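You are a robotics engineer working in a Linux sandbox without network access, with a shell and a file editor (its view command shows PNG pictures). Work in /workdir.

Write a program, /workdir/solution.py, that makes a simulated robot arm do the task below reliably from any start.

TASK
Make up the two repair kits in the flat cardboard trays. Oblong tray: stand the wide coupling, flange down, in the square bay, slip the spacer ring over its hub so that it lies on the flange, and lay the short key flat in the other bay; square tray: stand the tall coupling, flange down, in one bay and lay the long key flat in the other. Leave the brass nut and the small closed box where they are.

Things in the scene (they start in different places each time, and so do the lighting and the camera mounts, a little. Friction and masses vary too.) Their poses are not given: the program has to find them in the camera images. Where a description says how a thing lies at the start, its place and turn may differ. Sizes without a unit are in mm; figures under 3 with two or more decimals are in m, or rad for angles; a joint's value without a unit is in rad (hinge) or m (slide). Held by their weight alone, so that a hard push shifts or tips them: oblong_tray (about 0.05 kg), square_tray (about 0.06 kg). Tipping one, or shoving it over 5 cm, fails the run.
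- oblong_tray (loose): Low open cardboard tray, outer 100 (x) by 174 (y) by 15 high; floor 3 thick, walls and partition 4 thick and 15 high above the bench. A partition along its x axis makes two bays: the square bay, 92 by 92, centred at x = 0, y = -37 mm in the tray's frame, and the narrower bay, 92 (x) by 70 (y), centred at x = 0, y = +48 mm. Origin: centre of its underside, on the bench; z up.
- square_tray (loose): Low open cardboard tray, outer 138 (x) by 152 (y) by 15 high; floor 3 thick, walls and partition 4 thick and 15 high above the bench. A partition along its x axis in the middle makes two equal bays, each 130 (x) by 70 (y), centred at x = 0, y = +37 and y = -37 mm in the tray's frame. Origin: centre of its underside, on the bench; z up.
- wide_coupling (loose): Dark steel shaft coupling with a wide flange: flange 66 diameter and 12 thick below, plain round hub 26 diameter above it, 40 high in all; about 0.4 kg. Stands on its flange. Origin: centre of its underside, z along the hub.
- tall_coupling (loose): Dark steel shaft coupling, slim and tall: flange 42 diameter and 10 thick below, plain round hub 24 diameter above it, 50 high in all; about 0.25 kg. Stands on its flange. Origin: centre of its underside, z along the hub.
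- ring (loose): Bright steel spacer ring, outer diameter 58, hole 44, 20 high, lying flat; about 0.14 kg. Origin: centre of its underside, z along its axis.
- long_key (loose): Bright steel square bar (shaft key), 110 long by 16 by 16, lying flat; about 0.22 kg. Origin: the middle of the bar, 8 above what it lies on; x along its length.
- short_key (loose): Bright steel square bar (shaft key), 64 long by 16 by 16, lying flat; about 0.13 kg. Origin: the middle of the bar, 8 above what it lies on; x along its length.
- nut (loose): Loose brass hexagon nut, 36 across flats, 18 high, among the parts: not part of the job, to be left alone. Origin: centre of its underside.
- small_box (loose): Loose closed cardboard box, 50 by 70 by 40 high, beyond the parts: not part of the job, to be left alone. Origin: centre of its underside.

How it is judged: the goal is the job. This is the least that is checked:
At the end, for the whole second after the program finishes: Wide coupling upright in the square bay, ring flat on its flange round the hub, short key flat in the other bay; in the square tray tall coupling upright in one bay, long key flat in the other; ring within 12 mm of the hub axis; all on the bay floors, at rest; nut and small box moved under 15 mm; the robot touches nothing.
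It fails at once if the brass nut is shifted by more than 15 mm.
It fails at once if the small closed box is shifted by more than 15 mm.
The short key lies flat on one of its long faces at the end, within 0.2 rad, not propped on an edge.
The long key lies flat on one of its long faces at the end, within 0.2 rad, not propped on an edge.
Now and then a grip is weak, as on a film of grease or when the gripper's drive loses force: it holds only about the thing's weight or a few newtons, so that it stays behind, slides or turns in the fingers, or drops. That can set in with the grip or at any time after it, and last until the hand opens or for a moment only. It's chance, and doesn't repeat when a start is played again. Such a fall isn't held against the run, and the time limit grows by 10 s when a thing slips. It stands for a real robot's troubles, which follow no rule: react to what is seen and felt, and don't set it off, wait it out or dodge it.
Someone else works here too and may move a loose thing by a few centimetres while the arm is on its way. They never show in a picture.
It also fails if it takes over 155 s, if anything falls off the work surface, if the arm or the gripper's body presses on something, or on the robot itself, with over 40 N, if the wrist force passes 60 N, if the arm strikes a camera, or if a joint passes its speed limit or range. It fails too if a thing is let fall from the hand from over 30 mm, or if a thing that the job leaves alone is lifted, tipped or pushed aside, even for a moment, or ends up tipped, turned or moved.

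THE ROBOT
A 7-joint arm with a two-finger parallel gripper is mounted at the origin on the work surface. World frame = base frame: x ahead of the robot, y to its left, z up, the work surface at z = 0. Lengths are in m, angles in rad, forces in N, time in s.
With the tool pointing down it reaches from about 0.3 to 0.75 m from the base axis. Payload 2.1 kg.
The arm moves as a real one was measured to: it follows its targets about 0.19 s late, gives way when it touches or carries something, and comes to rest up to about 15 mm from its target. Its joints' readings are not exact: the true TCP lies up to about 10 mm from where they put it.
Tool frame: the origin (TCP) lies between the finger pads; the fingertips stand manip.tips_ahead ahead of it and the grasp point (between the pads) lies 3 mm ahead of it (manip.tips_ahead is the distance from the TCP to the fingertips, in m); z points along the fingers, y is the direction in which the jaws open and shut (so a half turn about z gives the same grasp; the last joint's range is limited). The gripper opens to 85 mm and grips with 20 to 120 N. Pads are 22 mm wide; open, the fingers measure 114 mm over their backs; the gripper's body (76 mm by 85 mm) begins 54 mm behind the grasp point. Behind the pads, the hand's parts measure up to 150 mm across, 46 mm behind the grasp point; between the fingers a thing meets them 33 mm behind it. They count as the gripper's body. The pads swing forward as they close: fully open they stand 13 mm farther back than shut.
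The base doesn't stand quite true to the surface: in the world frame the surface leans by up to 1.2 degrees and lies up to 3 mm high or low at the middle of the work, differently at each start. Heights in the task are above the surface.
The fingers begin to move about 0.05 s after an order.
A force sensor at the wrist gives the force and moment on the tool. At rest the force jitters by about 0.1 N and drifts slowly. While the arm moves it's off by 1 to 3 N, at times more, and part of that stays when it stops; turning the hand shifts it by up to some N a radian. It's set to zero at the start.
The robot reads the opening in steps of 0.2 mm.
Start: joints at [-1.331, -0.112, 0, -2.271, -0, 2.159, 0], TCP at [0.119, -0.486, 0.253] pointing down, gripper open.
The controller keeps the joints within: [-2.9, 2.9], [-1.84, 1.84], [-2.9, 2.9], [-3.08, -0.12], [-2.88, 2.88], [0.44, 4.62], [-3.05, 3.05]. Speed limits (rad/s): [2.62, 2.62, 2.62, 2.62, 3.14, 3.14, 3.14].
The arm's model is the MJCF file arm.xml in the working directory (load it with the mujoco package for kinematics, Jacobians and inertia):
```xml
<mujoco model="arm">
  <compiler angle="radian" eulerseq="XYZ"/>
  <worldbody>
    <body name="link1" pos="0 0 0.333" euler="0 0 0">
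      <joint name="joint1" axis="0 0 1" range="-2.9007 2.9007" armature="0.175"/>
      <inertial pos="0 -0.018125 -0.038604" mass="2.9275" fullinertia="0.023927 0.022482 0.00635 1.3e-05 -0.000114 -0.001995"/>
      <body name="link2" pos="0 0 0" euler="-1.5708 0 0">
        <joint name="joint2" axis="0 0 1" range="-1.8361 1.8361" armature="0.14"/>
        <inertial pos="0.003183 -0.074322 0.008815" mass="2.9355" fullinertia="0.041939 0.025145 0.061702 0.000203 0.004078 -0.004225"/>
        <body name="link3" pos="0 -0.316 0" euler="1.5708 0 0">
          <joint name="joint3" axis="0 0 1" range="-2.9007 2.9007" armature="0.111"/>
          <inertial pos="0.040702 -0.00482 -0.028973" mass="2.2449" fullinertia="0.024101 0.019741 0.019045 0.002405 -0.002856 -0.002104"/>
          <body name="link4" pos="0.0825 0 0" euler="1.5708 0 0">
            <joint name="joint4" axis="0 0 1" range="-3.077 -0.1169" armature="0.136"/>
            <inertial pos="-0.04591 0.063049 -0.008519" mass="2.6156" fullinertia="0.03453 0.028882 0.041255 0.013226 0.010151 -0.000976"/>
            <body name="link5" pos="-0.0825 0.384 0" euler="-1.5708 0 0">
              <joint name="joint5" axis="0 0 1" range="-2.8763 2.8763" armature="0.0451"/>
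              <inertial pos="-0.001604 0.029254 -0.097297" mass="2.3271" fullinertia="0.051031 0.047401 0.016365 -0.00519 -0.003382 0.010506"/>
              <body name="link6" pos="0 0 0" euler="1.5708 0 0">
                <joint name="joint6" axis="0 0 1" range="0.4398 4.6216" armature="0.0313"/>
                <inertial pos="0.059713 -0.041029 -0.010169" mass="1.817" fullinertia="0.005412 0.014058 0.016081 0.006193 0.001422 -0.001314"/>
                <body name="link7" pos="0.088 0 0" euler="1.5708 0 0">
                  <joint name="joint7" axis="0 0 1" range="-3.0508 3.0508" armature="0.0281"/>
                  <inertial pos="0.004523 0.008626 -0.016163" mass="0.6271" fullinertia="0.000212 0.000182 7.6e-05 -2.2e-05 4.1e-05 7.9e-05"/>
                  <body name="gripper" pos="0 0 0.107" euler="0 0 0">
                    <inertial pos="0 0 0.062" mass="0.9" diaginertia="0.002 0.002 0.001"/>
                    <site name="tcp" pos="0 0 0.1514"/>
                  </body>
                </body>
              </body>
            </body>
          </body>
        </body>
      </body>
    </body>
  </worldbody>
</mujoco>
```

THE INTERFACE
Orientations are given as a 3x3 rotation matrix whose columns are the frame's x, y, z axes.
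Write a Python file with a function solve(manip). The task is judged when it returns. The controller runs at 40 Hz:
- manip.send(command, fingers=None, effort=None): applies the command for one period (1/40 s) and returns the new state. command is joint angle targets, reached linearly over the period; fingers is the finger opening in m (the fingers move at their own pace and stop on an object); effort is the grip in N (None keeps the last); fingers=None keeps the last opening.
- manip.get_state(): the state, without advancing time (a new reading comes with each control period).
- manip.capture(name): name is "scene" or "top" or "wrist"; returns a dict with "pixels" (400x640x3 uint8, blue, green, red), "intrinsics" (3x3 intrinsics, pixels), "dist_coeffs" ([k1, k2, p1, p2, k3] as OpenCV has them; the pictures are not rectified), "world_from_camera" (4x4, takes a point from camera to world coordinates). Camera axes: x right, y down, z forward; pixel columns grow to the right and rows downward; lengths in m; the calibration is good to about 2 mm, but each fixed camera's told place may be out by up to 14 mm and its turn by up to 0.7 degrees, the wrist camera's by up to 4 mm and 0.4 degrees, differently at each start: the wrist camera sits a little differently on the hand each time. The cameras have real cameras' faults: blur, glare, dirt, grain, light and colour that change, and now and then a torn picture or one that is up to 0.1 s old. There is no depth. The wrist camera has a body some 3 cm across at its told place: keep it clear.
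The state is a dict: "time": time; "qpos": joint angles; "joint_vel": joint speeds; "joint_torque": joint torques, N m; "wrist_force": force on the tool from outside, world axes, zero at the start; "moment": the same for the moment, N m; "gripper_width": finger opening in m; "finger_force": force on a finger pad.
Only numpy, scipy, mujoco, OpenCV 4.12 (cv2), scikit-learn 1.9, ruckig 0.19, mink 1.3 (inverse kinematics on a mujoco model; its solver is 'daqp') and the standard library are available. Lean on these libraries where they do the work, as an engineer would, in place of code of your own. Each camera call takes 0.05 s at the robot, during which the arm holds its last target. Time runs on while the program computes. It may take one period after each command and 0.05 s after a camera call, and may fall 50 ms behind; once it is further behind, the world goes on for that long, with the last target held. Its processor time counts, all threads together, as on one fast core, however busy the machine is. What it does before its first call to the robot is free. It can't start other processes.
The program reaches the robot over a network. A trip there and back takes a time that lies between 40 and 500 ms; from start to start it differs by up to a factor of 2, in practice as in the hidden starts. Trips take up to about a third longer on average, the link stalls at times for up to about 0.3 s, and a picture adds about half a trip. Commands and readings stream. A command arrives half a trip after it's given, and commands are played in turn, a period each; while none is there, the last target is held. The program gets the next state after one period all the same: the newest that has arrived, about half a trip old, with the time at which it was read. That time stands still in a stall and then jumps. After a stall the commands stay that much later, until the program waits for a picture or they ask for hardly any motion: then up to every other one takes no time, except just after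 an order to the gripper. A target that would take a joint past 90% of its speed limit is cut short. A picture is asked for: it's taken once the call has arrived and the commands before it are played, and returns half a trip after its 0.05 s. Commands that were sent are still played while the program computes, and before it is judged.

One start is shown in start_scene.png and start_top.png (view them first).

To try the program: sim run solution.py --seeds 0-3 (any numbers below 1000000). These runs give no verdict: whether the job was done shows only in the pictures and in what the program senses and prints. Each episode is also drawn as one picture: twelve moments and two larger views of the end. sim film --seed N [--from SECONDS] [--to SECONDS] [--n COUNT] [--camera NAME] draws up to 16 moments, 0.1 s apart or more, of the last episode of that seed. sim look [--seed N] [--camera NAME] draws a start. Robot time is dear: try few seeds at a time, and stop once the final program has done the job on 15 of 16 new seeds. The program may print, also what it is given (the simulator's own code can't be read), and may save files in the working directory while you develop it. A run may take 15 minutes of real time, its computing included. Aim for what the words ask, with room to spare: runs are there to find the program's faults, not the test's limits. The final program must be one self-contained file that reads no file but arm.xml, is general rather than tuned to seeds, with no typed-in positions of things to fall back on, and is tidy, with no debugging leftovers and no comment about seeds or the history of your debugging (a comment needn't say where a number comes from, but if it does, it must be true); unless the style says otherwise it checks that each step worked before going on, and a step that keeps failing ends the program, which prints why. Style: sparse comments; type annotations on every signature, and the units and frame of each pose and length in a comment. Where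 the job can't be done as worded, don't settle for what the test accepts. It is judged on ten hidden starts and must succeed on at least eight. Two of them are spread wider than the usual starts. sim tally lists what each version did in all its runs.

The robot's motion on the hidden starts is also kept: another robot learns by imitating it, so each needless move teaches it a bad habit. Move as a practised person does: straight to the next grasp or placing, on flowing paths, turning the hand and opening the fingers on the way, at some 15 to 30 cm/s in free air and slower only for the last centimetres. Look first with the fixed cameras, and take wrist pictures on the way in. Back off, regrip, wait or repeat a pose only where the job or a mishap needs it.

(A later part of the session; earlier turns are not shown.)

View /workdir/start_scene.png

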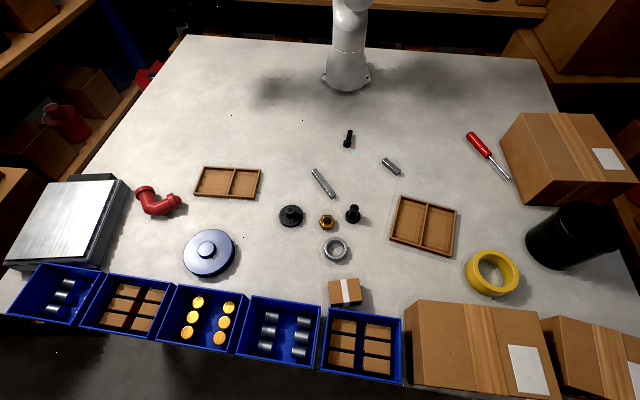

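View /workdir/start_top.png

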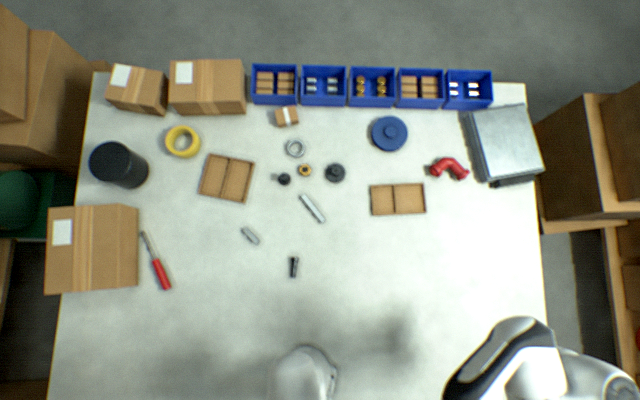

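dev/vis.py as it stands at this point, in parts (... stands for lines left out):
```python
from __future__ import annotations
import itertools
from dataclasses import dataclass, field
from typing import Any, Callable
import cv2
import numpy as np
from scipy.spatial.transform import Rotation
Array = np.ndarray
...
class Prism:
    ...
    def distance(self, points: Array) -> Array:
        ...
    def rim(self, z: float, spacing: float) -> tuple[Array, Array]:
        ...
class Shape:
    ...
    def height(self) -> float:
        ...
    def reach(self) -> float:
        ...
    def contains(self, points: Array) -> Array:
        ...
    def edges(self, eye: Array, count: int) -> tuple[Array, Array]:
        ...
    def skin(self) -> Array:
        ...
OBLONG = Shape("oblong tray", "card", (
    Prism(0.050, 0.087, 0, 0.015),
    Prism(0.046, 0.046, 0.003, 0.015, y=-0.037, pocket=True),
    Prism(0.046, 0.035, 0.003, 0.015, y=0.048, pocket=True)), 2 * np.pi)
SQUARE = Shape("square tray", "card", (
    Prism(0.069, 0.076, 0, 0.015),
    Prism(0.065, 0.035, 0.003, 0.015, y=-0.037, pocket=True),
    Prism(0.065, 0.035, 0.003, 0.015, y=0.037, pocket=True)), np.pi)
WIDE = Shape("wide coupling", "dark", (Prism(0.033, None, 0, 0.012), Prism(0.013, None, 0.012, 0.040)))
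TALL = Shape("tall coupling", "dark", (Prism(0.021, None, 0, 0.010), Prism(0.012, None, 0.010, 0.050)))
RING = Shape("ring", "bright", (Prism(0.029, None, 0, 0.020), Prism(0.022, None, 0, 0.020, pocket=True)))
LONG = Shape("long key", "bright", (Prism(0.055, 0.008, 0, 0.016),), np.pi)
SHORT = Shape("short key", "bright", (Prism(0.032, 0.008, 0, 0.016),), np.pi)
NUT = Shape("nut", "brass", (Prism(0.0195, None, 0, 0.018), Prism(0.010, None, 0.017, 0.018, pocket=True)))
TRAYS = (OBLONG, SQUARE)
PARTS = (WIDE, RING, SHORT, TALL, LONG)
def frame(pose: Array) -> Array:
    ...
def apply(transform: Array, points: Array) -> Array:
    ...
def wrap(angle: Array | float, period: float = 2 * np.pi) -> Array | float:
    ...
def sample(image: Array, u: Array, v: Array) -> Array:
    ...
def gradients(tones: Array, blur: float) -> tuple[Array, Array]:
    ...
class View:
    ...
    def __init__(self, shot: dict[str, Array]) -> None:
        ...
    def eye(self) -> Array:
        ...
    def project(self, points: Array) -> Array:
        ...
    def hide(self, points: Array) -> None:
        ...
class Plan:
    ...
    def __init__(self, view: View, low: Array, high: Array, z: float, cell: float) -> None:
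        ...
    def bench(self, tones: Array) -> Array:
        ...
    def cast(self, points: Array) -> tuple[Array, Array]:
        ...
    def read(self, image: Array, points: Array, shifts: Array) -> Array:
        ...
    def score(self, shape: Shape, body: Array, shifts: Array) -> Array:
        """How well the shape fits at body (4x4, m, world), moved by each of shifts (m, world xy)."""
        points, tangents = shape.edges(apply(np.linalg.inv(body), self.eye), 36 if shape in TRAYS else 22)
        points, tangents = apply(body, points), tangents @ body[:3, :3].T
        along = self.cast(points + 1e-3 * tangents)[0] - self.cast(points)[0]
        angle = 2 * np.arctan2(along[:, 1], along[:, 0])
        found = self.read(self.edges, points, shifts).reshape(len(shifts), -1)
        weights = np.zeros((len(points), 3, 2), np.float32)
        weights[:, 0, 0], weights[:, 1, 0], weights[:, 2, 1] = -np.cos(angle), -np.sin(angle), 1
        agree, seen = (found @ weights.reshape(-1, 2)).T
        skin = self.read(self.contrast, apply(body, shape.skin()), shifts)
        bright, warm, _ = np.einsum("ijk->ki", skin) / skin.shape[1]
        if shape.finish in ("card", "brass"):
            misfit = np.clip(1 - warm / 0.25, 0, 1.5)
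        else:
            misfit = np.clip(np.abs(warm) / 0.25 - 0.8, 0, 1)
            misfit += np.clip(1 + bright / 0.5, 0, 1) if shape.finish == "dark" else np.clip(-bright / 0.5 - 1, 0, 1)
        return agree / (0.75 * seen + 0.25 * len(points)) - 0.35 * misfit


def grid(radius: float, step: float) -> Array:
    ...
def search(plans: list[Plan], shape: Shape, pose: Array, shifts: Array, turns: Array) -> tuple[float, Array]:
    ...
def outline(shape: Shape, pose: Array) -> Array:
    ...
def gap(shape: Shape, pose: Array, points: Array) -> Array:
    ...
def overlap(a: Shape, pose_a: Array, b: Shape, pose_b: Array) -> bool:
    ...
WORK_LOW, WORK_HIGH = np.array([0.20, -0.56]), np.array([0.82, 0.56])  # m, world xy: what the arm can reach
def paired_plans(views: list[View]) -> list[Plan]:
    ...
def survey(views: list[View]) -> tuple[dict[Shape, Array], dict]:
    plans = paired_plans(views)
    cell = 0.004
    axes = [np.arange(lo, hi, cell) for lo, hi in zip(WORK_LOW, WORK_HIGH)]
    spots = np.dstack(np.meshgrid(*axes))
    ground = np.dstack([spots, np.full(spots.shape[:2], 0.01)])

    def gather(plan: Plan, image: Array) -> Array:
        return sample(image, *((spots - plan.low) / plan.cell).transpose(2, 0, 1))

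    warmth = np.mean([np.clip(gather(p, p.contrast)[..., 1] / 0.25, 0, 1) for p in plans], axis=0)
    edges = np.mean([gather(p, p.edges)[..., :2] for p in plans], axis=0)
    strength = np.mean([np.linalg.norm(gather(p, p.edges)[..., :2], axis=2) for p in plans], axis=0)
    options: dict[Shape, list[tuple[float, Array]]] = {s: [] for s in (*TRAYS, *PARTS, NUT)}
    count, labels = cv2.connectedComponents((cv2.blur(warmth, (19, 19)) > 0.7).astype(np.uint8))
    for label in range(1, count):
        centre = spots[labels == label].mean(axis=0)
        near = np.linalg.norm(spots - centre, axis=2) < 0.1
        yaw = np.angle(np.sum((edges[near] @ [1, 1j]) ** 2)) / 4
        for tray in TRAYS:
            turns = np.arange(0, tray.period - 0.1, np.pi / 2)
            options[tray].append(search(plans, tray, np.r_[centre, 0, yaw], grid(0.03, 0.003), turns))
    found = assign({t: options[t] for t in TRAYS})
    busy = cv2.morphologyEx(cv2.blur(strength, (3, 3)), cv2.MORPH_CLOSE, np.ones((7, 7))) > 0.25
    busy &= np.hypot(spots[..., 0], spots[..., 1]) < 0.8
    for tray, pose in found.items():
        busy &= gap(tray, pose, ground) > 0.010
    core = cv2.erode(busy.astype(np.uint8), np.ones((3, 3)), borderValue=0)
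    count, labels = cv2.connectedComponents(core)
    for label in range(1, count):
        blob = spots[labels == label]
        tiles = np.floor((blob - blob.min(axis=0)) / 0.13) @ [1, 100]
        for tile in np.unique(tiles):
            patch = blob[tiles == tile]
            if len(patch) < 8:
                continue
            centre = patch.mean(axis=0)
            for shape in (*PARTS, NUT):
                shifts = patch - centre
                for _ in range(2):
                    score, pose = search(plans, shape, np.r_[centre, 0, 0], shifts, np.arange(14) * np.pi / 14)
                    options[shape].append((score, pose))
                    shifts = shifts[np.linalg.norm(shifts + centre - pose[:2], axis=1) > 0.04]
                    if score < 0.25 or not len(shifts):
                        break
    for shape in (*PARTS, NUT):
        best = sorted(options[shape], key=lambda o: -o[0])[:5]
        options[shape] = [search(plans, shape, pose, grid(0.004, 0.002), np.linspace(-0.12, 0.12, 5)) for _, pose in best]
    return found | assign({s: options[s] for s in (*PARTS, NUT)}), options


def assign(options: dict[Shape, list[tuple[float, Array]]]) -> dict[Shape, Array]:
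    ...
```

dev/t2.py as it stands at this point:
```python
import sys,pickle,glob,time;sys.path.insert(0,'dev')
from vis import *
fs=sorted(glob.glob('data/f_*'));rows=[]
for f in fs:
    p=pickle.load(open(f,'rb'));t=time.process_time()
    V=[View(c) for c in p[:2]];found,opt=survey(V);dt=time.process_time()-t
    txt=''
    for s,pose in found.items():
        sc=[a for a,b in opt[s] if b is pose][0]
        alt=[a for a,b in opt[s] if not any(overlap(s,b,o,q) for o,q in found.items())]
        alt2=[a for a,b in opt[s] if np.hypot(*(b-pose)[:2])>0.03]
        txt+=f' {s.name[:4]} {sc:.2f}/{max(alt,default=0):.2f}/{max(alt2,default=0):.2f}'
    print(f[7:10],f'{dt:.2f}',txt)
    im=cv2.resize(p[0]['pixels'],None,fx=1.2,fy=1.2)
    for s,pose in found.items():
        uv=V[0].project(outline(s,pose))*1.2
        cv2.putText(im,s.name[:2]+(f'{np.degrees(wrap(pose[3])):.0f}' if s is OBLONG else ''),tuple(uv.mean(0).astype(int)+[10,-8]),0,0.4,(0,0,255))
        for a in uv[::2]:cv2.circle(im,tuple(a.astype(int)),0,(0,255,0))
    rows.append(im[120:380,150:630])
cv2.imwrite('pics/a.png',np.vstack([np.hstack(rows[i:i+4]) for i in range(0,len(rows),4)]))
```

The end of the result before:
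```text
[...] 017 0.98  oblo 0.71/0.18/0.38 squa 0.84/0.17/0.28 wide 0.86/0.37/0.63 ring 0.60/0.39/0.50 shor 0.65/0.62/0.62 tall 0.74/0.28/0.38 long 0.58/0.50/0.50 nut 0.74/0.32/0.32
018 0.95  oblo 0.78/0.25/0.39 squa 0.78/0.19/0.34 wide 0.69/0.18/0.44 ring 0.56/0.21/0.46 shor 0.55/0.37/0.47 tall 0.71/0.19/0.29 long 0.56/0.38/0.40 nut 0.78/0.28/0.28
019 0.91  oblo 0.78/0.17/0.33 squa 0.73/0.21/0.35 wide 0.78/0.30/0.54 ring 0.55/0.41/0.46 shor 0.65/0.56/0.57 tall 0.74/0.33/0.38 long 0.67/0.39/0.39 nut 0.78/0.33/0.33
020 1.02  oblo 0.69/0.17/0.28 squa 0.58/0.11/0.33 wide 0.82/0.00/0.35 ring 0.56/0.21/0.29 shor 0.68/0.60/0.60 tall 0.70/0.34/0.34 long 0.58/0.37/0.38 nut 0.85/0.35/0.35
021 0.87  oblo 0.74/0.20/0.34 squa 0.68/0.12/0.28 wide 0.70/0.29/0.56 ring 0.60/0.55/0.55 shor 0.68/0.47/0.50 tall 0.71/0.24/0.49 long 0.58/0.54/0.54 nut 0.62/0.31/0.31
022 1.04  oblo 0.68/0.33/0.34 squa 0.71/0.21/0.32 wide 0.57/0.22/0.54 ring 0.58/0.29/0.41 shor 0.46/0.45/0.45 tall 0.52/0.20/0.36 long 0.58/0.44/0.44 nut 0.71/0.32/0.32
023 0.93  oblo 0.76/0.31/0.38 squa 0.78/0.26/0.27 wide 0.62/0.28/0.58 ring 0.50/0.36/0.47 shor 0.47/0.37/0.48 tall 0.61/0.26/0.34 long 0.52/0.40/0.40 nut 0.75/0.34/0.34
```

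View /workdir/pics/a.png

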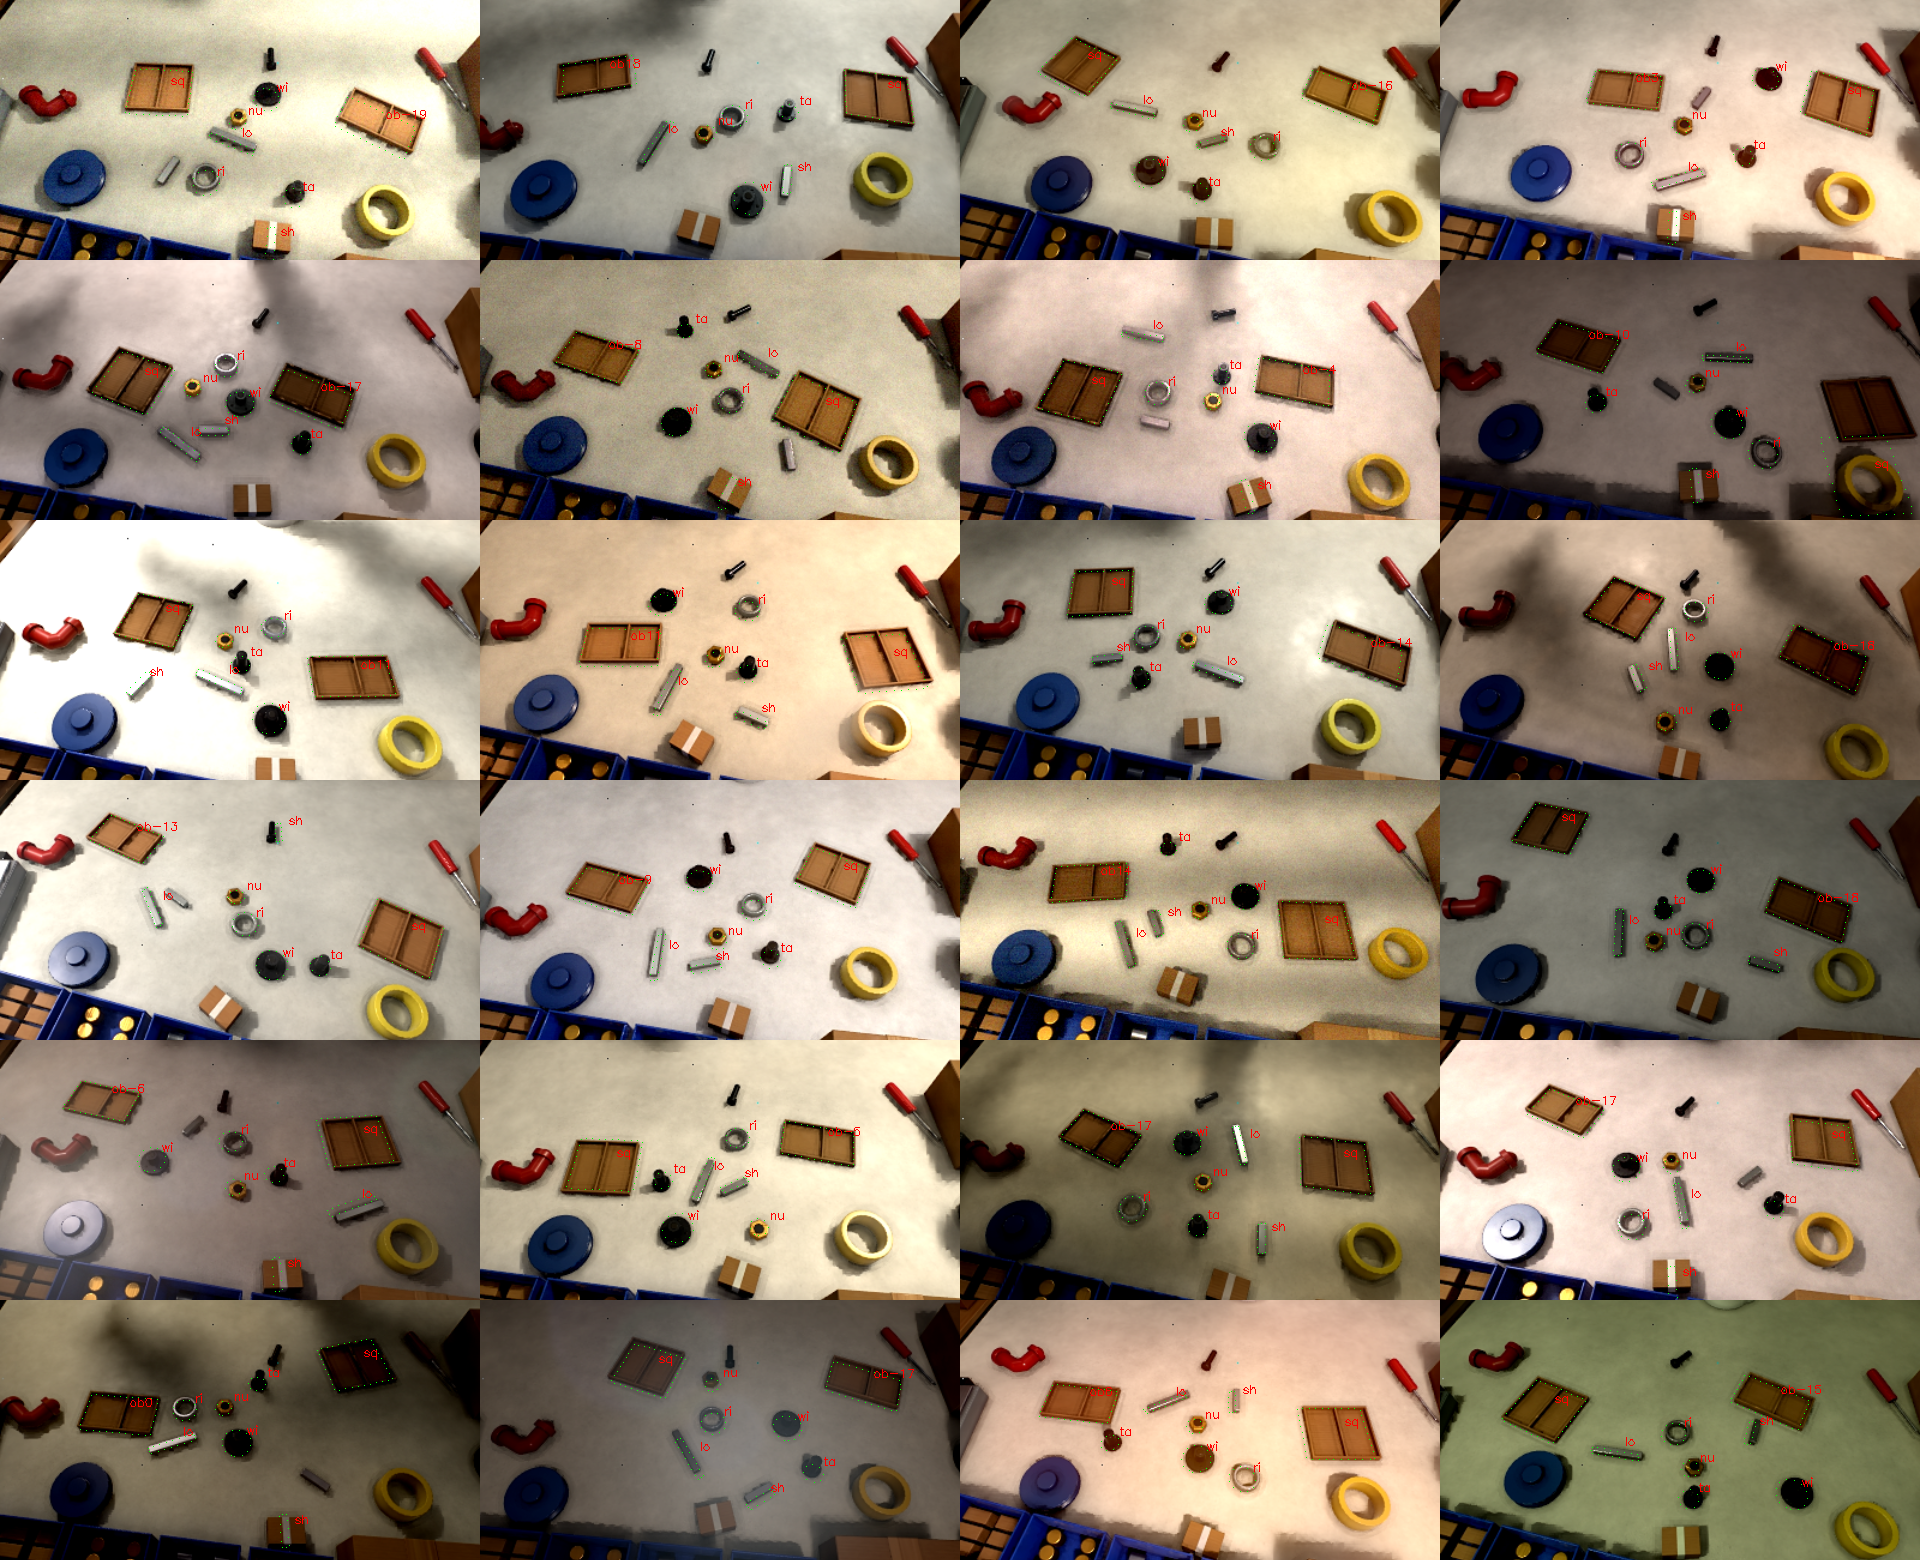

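```bash
cd /workdir; python - <<'E'
s=open('dev/vis.py').read()
a=s.index("    count, labels = cv2.connectedComponents((cv2.blur(warmth");b=s.index("        near = np.linalg")
s=s[:a]+'''    card = cv2.GaussianBlur(cv2.erode(warmth, np.ones((7, 7)), borderValue=0), (0, 0), 8)
    while card.max() > 0.3:
        centre = spots.reshape(-1, 2)[card.argmax()]
        card[np.linalg.norm(spots - centre, axis=2) < 0.11] = 0
'''+s[b:]
s=s.replace('''            misfit = np.clip(np.abs(warm) / 0.25 - 0.8, 0, 1)
            misfit += np.clip(1 + bright / 0.5, 0, 1) if shape.finish == "dark" else np.clip(-bright / 0.5 - 1, 0, 1)
''','''            misfit = np.clip(np.abs(warm) * np.exp(np.minimum(bright, 0)) / 0.2 - 0.5, 0, 1)
            if shape.finish == "dark":
                misfit += np.clip(1 + bright / 0.5, 0, 1)
''')
a=s.index("    for shape in (*PARTS, NUT):\n        best");b=s.index("    return found | assign")
s=s[:a]+'''    tint = np.min([np.linalg.norm(gather(p, p.contrast)[..., 1:], axis=2) for p in plans], axis=0) > 0.13
    shades = [cv2.dilate(-gather(p, p.contrast)[..., 0], np.ones((3, 3))) for p in plans]
    darkness = np.mean([s / np.percentile(s[busy & ~tint], 97) for s in shades], axis=0)
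    for shape in (*PARTS, NUT):
        best, options[shape] = sorted(options[shape], key=lambda o: -o[0])[:7], []
        for _, pose in best:
            score, pose = search(plans, shape, pose, grid(0.004, 0.002), np.linspace(-0.12, 0.12, 5))
            near = np.abs(spots - pose[:2]).max(axis=2) < 0.08
            distance = gap(shape, pose, ground[near])
            ti=tint[near][(distance > 0.006) & (distance < 0.016)].mean();da=darkness[near][distance < 0].mean()
            if DBG and shape in(SHORT,):print(f'[{pose[0]:.2f} {pose[1]:.2f} s{score:.2f} t{ti:.2f} d{da:.2f}]',end='')
            score -= 0.6 * ti
            if shape.finish == "bright":
                score -= 0.8 * max(da - 0.6, 0)
            options[shape].append((score, pose))
'''+s[b:]
s+="\nDBG=1\n"
open('dev/vis.py','w').write(s)
E
sed -i "s/print(f\[7:10\]/print('\\\\n',f[7:10]/" dev/t2.py; OMP_NUM_THREADS=1 python dev/t2.py
```

View /workdir/pics/a.png

```text
[0.78 0.10 s0.60 t0.58 d0.20][0.69 -0.15 s0.49 t0.00 d0.31][0.34 0.04 s0.53 t0.00 d0.98][0.58 -0.04 s0.45 t0.00 d0.27][0.59 0.01 s0.40 t0.00 d0.23][0.51 0.53 s0.39 t0.00 d0.32][0.62 -0.50 s0.42 t0.39 d0.41]
 000 1.10  oblo 0.58/0.00/0.38 squa 0.77/0.00/0.21 wide 0.69/0.17/0.51 ring 0.58/0.21/0.44 shor 0.49/0.39/0.45 tall 0.75/0.27/0.38 long 0.50/0.35/0.35 nut 0.67/0.26/0.30
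[0.36 -0.04 s0.68 t0.00 d0.89][0.66 0.15 s0.65 t0.00 d0.37][0.58 -0.12 s0.61 t0.00 d0.36][0.63 -0.13 s0.56 t0.00 d0.38][0.78 -0.01 s0.53 t0.57 d0.35][0.78 -0.05 s0.43 t0.26 d0.33][0.27 0.48 s0.40 t0.40 d0.18]
 001 1.09  oblo 0.86/0.00/0.38 squa 0.77/0.00/0.41 wide 0.83/0.06/0.65 ring 0.63/0.11/0.44 shor 0.65/0.44/0.61 tall 0.68/0.22/0.41 long 0.70/0.44/0.44 nut 0.83/0.18/0.28
[0.55 -0.16 s0.66 t0.00 d0.36][0.60 0.02 s0.62 t0.00 d0.44][0.37 -0.01 s0.56 t0.00 d0.98][0.55 -0.20 s0.46 t0.00 d0.32][0.54 0.52 s0.35 t0.00 d0.37][0.66 -0.40 s0.30 t0.32 d0.25][0.79 0.05 s0.31 t0.40 d0.26]
 002 0.93  oblo 0.71/0.25/0.34 squa 0.62/0.22/0.27 wide 0.67/0.19/0.48 ring 0.52/0.17/0.39 shor 0.62/0.35/0.66 tall 0.52/0.15/0.38 long 0.64/0.38/0.39 nut 0.70/0.12/0.37
[0.30 0.03 s0.73 t0.00 d1.32][0.79 0.01 s0.65 t0.61 d0.39][0.48 0.02 s0.55 t0.00 d0.42][0.70 -0.03 s0.46 t0.00 d0.49][0.68 0.02 s0.45 t0.00 d0.48][0.79 -0.04 s0.51 t0.29 d0.59][0.78 0.05 s0.46 t0.26 d0.15]
 003 1.20  oblo 0.80/0.39/0.39 squa 0.74/0.35/0.39 wide 0.61/0.19/0.56 ring 0.58/0.18/0.42 shor 0.55/0.33/0.46 tall 0.45/0.32/0.41 long 0.59/0.31/0.31 nut 0.64/0.17/0.61
[0.65 -0.03 s0.60 t0.00 d0.23][0.31 0.04 s0.60 t0.00 d0.88][0.78 0.07 s0.52 t0.57 d0.28][0.70 -0.08 s0.48 t0.00 d0.25][0.67 -0.12 s0.43 t0.00 d0.27][0.70 -0.08 s0.45 t0.00 d0.24][0.62 -0.46 s0.40 t0.42 d0.36]
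 004 1.25  oblo 0.69/0.17/0.35 squa 0.71/0.15/0.28 wide 0.73/0.13/0.57 ring 0.58/-0.30/0.38 shor 0.60/0.38/0.48 tall 0.70/0.33/0.33 long 0.57/0.41/0.41 nut 0.75/0.18/0.18
[0.69 0.14 s0.61 t0.00 d0.51][0.47 0.04 s0.52 t0.00 d0.40][0.34 -0.01 s0.49 t0.00 d0.86][0.79 0.04 s0.48 t0.58 d0.31][0.49 0.08 s0.46 t0.00 d0.37][0.50 0.53 s0.42 t0.13 d0.36][0.79 -0.01 s0.41 t0.32 d0.40]
 005 0.94  oblo 0.70/0.20/0.34 squa 0.70/0.11/0.31 wide 0.81/0.18/0.62 ring 0.65/0.12/0.45 shor 0.61/0.35/0.52 tall 0.73/0.26/0.42 long 0.65/0.34/0.34 nut 0.74/0.26/0.26
[0.32 0.03 s0.65 t0.00 d0.79][0.66 -0.08 s0.39 t0.00 d0.22][0.78 0.13 s0.39 t0.60 d0.33][0.37 0.52 s0.34 t0.39 d0.22][0.42 -0.14 s0.34 t0.00 d0.17][0.43 -0.19 s0.31 t0.00 d0.26][0.65 0.13 s0.30 t0.09 d0.87]
 006 0.87  oblo 0.73/0.24/0.33 squa 0.69/0.13/0.28 wide 0.77/0.17/0.33 ring 0.41/0.16/0.37 shor 0.50/0.39/0.39 tall 0.72/0.27/0.32 long 0.41/0.16/0.40 nut 0.75/0.21/0.21
[0.76 0.04 s0.59 t0.56 d0.37][0.31 0.01 s0.62 t0.00 d1.00][0.46 0.05 s0.58 t0.00 d0.41][0.56 -0.05 s0.55 t0.00 d0.41][0.73 0.25 s0.46 t0.00 d0.29][0.80 -0.04 s0.48 t0.00 d0.39][0.57 -0.05 s0.45 t0.00 d0.36]
 007 1.07  oblo 0.73/0.28/0.32 squa 0.70/0.22/0.32 wide 0.70/0.21/0.58 ring 0.63/0.22/0.42 shor 0.55/0.48/0.58 tall 0.70/0.24/0.38 long 0.72/0.33/0.33 nut 0.69/0.12/0.18
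[0.36 -0.06 s0.67 t0.00 d0.89][0.68 -0.21 s0.56 t0.00 d0.34][0.60 -0.41 s0.48 t0.38 d0.53][0.64 -0.03 s0.43 t0.00 d0.19][0.63 -0.08 s0.42 t0.00 d0.19][0.56 0.53 s0.34 t0.00 d0.24][0.64 -0.08 s0.37 t0.00 d0.26]
 008 1.05  oblo 0.76/0.32/0.40 squa 0.82/0.30/0.32 wide 0.76/0.20/0.50 ring 0.55/0.16/0.39 shor 0.56/0.44/0.44 tall 0.77/0.26/0.41 long 0.59/0.37/0.37 nut 0.78/0.19/0.23
[0.33 0.00 s0.52 t0.00 d0.94][0.71 0.10 s0.48 t0.00 d0.23][0.27 0.44 s0.43 t0.44 d0.82][0.51 0.53 s0.44 t0.00 d0.24][0.70 -0.09 s0.46 t0.00 d0.26][0.66 -0.08 s0.44 t0.00 d0.27][0.58 0.54 s0.34 t0.10 d0.80]
 009 0.88  oblo 0.74/0.23/0.35 squa 0.75/0.13/0.37 wide 0.71/0.12/0.50 ring 0.55/0.19/0.44 shor 0.48/0.44/0.46 tall 0.76/0.19/0.26 long 0.59/0.41/0.41 nut 0.75/0.22/0.22
[0.77 0.04 s0.64 t0.45 d0.31][0.65 -0.19 s0.65 t0.00 d0.34][0.35 0.00 s0.57 t0.00 d0.93][0.79 0.00 s0.52 t0.29 d0.37][0.63 0.03 s0.43 t0.00 d0.32][0.45 0.53 s0.41 t0.26 d0.53][0.64 0.08 s0.44 t0.01 d0.32]
 010 0.95  oblo 0.65/0.00/0.41 squa 0.82/0.00/0.27 wide 0.73/0.19/0.60 ring 0.64/0.14/0.45 shor 0.65/0.37/0.43 tall 0.78/0.29/0.46 long 0.57/0.25/0.42 nut 0.75/0.22/0.26
[0.79 0.05 s0.64 t0.53 d0.20][0.33 -0.02 s0.58 t0.00 d0.97][0.63 -0.08 s0.63 t0.00 d0.19][0.78 0.00 s0.43 t0.25 d0.13][0.52 -0.03 s0.42 t0.00 d0.06][0.56 -0.02 s0.48 t0.00 d0.12][0.66 0.32 s0.35 t0.29 d0.20]
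 011 1.03  oblo 0.75/0.24/0.30 squa 0.71/0.21/0.28 wide 0.80/-0.00/0.36 ring 0.53/0.05/0.49 shor 0.63/0.33/0.48 tall 0.78/0.06/0.42 long 0.54/0.32/0.37 nut 0.85/0.17/0.29
[0.31 0.01 s0.67 t0.00 d0.99][0.51 -0.48 s0.46 t0.29 d0.64][0.57 -0.16 s0.45 t0.00 d0.31][0.75 -0.25 s0.39 t0.26 d0.59][0.59 -0.23 s0.43 t0.00 d0.18][0.26 0.46 s0.36 t0.34 d0.20][0.57 0.54 s0.40 t0.00 d0.81]
 012 0.96  oblo 0.79/0.26/0.36 squa 0.75/0.20/0.38 wide 0.76/0.18/0.57 ring 0.56/0.07/0.45 shor 0.45/0.35/0.43 tall 0.69/0.31/0.38 long 0.49/0.39/0.39 nut 0.75/0.21/0.21
[0.33 -0.01 s0.68 t0.00 d0.98][0.69 -0.01 s0.53 t0.00 d0.28][0.70 -0.12 s0.55 t0.00 d0.26][0.65 -0.12 s0.46 t0.00 d0.26][0.79 0.01 s0.38 t0.25 d0.38][0.36 0.49 s0.36 t0.14 d0.35][0.70 0.27 s0.33 t0.23 d0.45]
 013 0.89  oblo 0.73/0.00/0.41 squa 0.71/0.00/0.35 wide 0.72/0.19/0.43 ring 0.56/0.19/0.45 shor 0.53/0.38/0.55 tall 0.74/0.34/0.34 long 0.62/0.39/0.39 nut 0.78/0.17/0.36
[0.36 0.04 s0.69 t0.00 d0.98][0.63 -0.08 s0.45 t0.00 d0.39][0.66 -0.14 s0.43 t0.00 d0.45][0.76 0.04 s0.40 t0.25 d0.42][0.71 -0.29 s0.35 t0.26 d0.54][0.58 0.54 s0.34 t0.05 d0.99][0.40 -0.09 s0.36 t0.00 d0.72]
 014 0.91  oblo 0.72/0.12/0.34 squa 0.72/0.09/0.35 wide 0.73/0.09/0.59 ring 0.59/0.11/0.45 shor 0.45/0.39/0.43 tall 0.79/0.26/0.43 long 0.55/0.42/0.42 nut 0.71/0.20/0.44
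[0.38 -0.04 s0.65 t0.00 d0.98][0.62 -0.12 s0.60 t0.00 d0.21][0.66 0.19 s0.60 t0.00 d0.35][0.66 -0.12 s0.59 t0.00 d0.19][0.67 -0.12 s0.49 t0.00 d0.20][0.74 -0.25 s0.42 t0.31 d0.78][0.77 0.11 s0.42 t0.25 d0.39]
 015 0.94  oblo 0.74/0.00/0.31 squa 0.67/0.00/0.30 wide 0.73/0.15/0.51 ring 0.55/0.14/0.50 shor 0.60/0.34/0.60 tall 0.71/0.22/0.41 long 0.74/0.38/0.45 nut 0.73/0.18/0.18
[0.37 -0.09 s0.65 t0.00 d0.95][0.79 0.10 s0.54 t0.52 d0.21][0.47 -0.14 s0.48 t0.00 d0.38][0.64 0.23 s0.45 t0.00 d0.30][0.61 0.27 s0.36 t0.00 d0.26][0.78 0.14 s0.35 t0.20 d0.36][0.59 -0.38 s0.35 t0.27 d0.44]
 016 0.89  oblo 0.75/0.24/0.34 squa 0.73/0.21/0.37 wide 0.65/0.17/0.54 ring 0.55/0.10/0.44 shor 0.48/0.36/0.45 tall 0.70/0.29/0.35 long 0.53/0.39/0.39 nut 0.66/0.33/0.33
[0.31 0.02 s0.68 t0.00 d0.83][0.59 0.04 s0.70 t0.00 d0.36][0.78 0.07 s0.62 t0.55 d0.27][0.79 0.07 s0.62 t0.57 d0.26][0.56 -0.03 s0.50 t0.00 d0.32][0.60 -0.04 s0.53 t0.00 d0.33][0.78 0.02 s0.45 t0.25 d0.36]
 017 1.07  oblo 0.71/0.00/0.39 squa 0.84/0.00/0.28 wide 0.86/0.21/0.63 ring 0.67/0.18/0.50 shor 0.70/0.50/0.53 tall 0.74/0.25/0.38 long 0.62/0.45/0.48 nut 0.74/0.26/0.26
[0.35 -0.03 s0.57 t0.00 d0.88][0.70 0.14 s0.51 t0.00 d0.28][0.29 0.47 s0.37 t0.42 d0.39][0.49 0.08 s0.37 t0.02 d0.22][0.71 -0.31 s0.37 t0.24 d0.32][0.57 0.25 s0.36 t0.35 d0.21][0.39 0.51 s0.36 t0.37 d0.33]
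 018 1.05  oblo 0.78/0.25/0.39 squa 0.78/0.19/0.26 wide 0.76/0.18/0.44 ring 0.56/-0.07/0.45 shor 0.51/0.35/0.36 tall 0.71/0.17/0.29 long 0.47/0.24/0.40 nut 0.78/0.24/0.25
[0.36 -0.01 s0.68 t0.00 d0.94][0.80 0.02 s0.65 t0.52 d0.24][0.54 0.16 s0.62 t0.00 d0.31][0.61 0.01 s0.59 t0.00 d0.25][0.63 -0.38 s0.46 t0.37 d0.64][0.65 0.02 s0.55 t0.00 d0.22][0.35 0.50 s0.41 t0.12 d0.26]
 019 0.96  oblo 0.80/0.16/0.34 squa 0.78/0.06/0.34 wide 0.78/0.20/0.54 ring 0.54/0.20/0.45 shor 0.62/0.40/0.59 tall 0.74/0.33/0.38 long 0.68/0.39/0.39 nut 0.78/0.29/0.29
[0.35 0.06 s0.69 t0.00 d1.17][0.79 0.11 s0.66 t0.58 d0.29][0.68 0.17 s0.61 t0.00 d0.37][0.61 -0.46 s0.37 t0.40 d0.86][0.61 0.01 s0.31 t0.25 d1.22][0.62 -0.13 s0.37 t0.00 d0.26][0.64 -0.18 s0.33 t0.00 d0.29]
 020 1.12  oblo 0.69/0.17/0.28 squa 0.58/0.18/0.32 wide 0.82/0.07/0.37 ring 0.55/-0.25/0.29 shor 0.61/0.32/0.37 tall 0.78/0.32/0.32 long 0.48/0.27/0.37 nut 0.85/0.24/0.25
[0.35 0.02 s0.73 t0.00 d0.89][0.72 0.10 s0.68 t0.00 d0.15][0.62 -0.07 s0.50 t0.00 d0.26][0.66 -0.05 s0.48 t0.00 d0.21][0.77 0.02 s0.46 t0.47 d0.31][0.76 0.24 s0.47 t0.00 d0.18][0.65 0.32 s0.43 t0.29 d0.46]
 021 0.94  oblo 0.73/0.00/0.34 squa 0.68/0.00/0.28 wide 0.72/0.18/0.56 ring 0.60/0.11/0.44 shor 0.68/0.50/0.50 tall 0.73/0.24/0.50 long 0.58/0.48/0.48 nut 0.62/0.16/0.16
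[0.33 -0.04 s0.56 t0.00 d0.96][0.78 -0.00 s0.51 t0.27 d0.58][0.74 0.21 s0.45 t0.00 d0.27][0.44 0.04 s0.46 t0.00 d0.18][0.47 -0.10 s0.42 t0.00 d0.38][0.51 -0.13 s0.40 t0.00 d0.35][0.78 -0.00 s0.51 t0.27 d0.58]
 022 1.05  oblo 0.71/0.35/0.35 squa 0.70/0.28/0.32 wide 0.57/0.17/0.52 ring 0.58/0.21/0.35 shor 0.46/0.45/0.45 tall 0.59/0.18/0.30 long 0.58/0.44/0.44 nut 0.71/0.19/0.32
[0.31 -0.07 s0.70 t0.00 d1.23][0.49 0.14 s0.64 t0.00 d0.38][0.76 0.08 s0.51 t0.27 d0.53][0.61 -0.12 s0.48 t0.00 d0.37][0.78 0.03 s0.37 t0.68 d0.43][0.23 0.52 s0.36 t0.20 d0.19][0.76 0.07 s0.43 t0.26 d0.56]
 023 0.98  oblo 0.75/0.33/0.37 squa 0.77/0.30/0.30 wide 0.71/0.13/0.58 ring 0.58/0.04/0.43 shor 0.64/0.35/0.48 tall 0.67/0.22/0.36 long 0.51/0.27/0.32 nut 0.75/0.15/0.28
```

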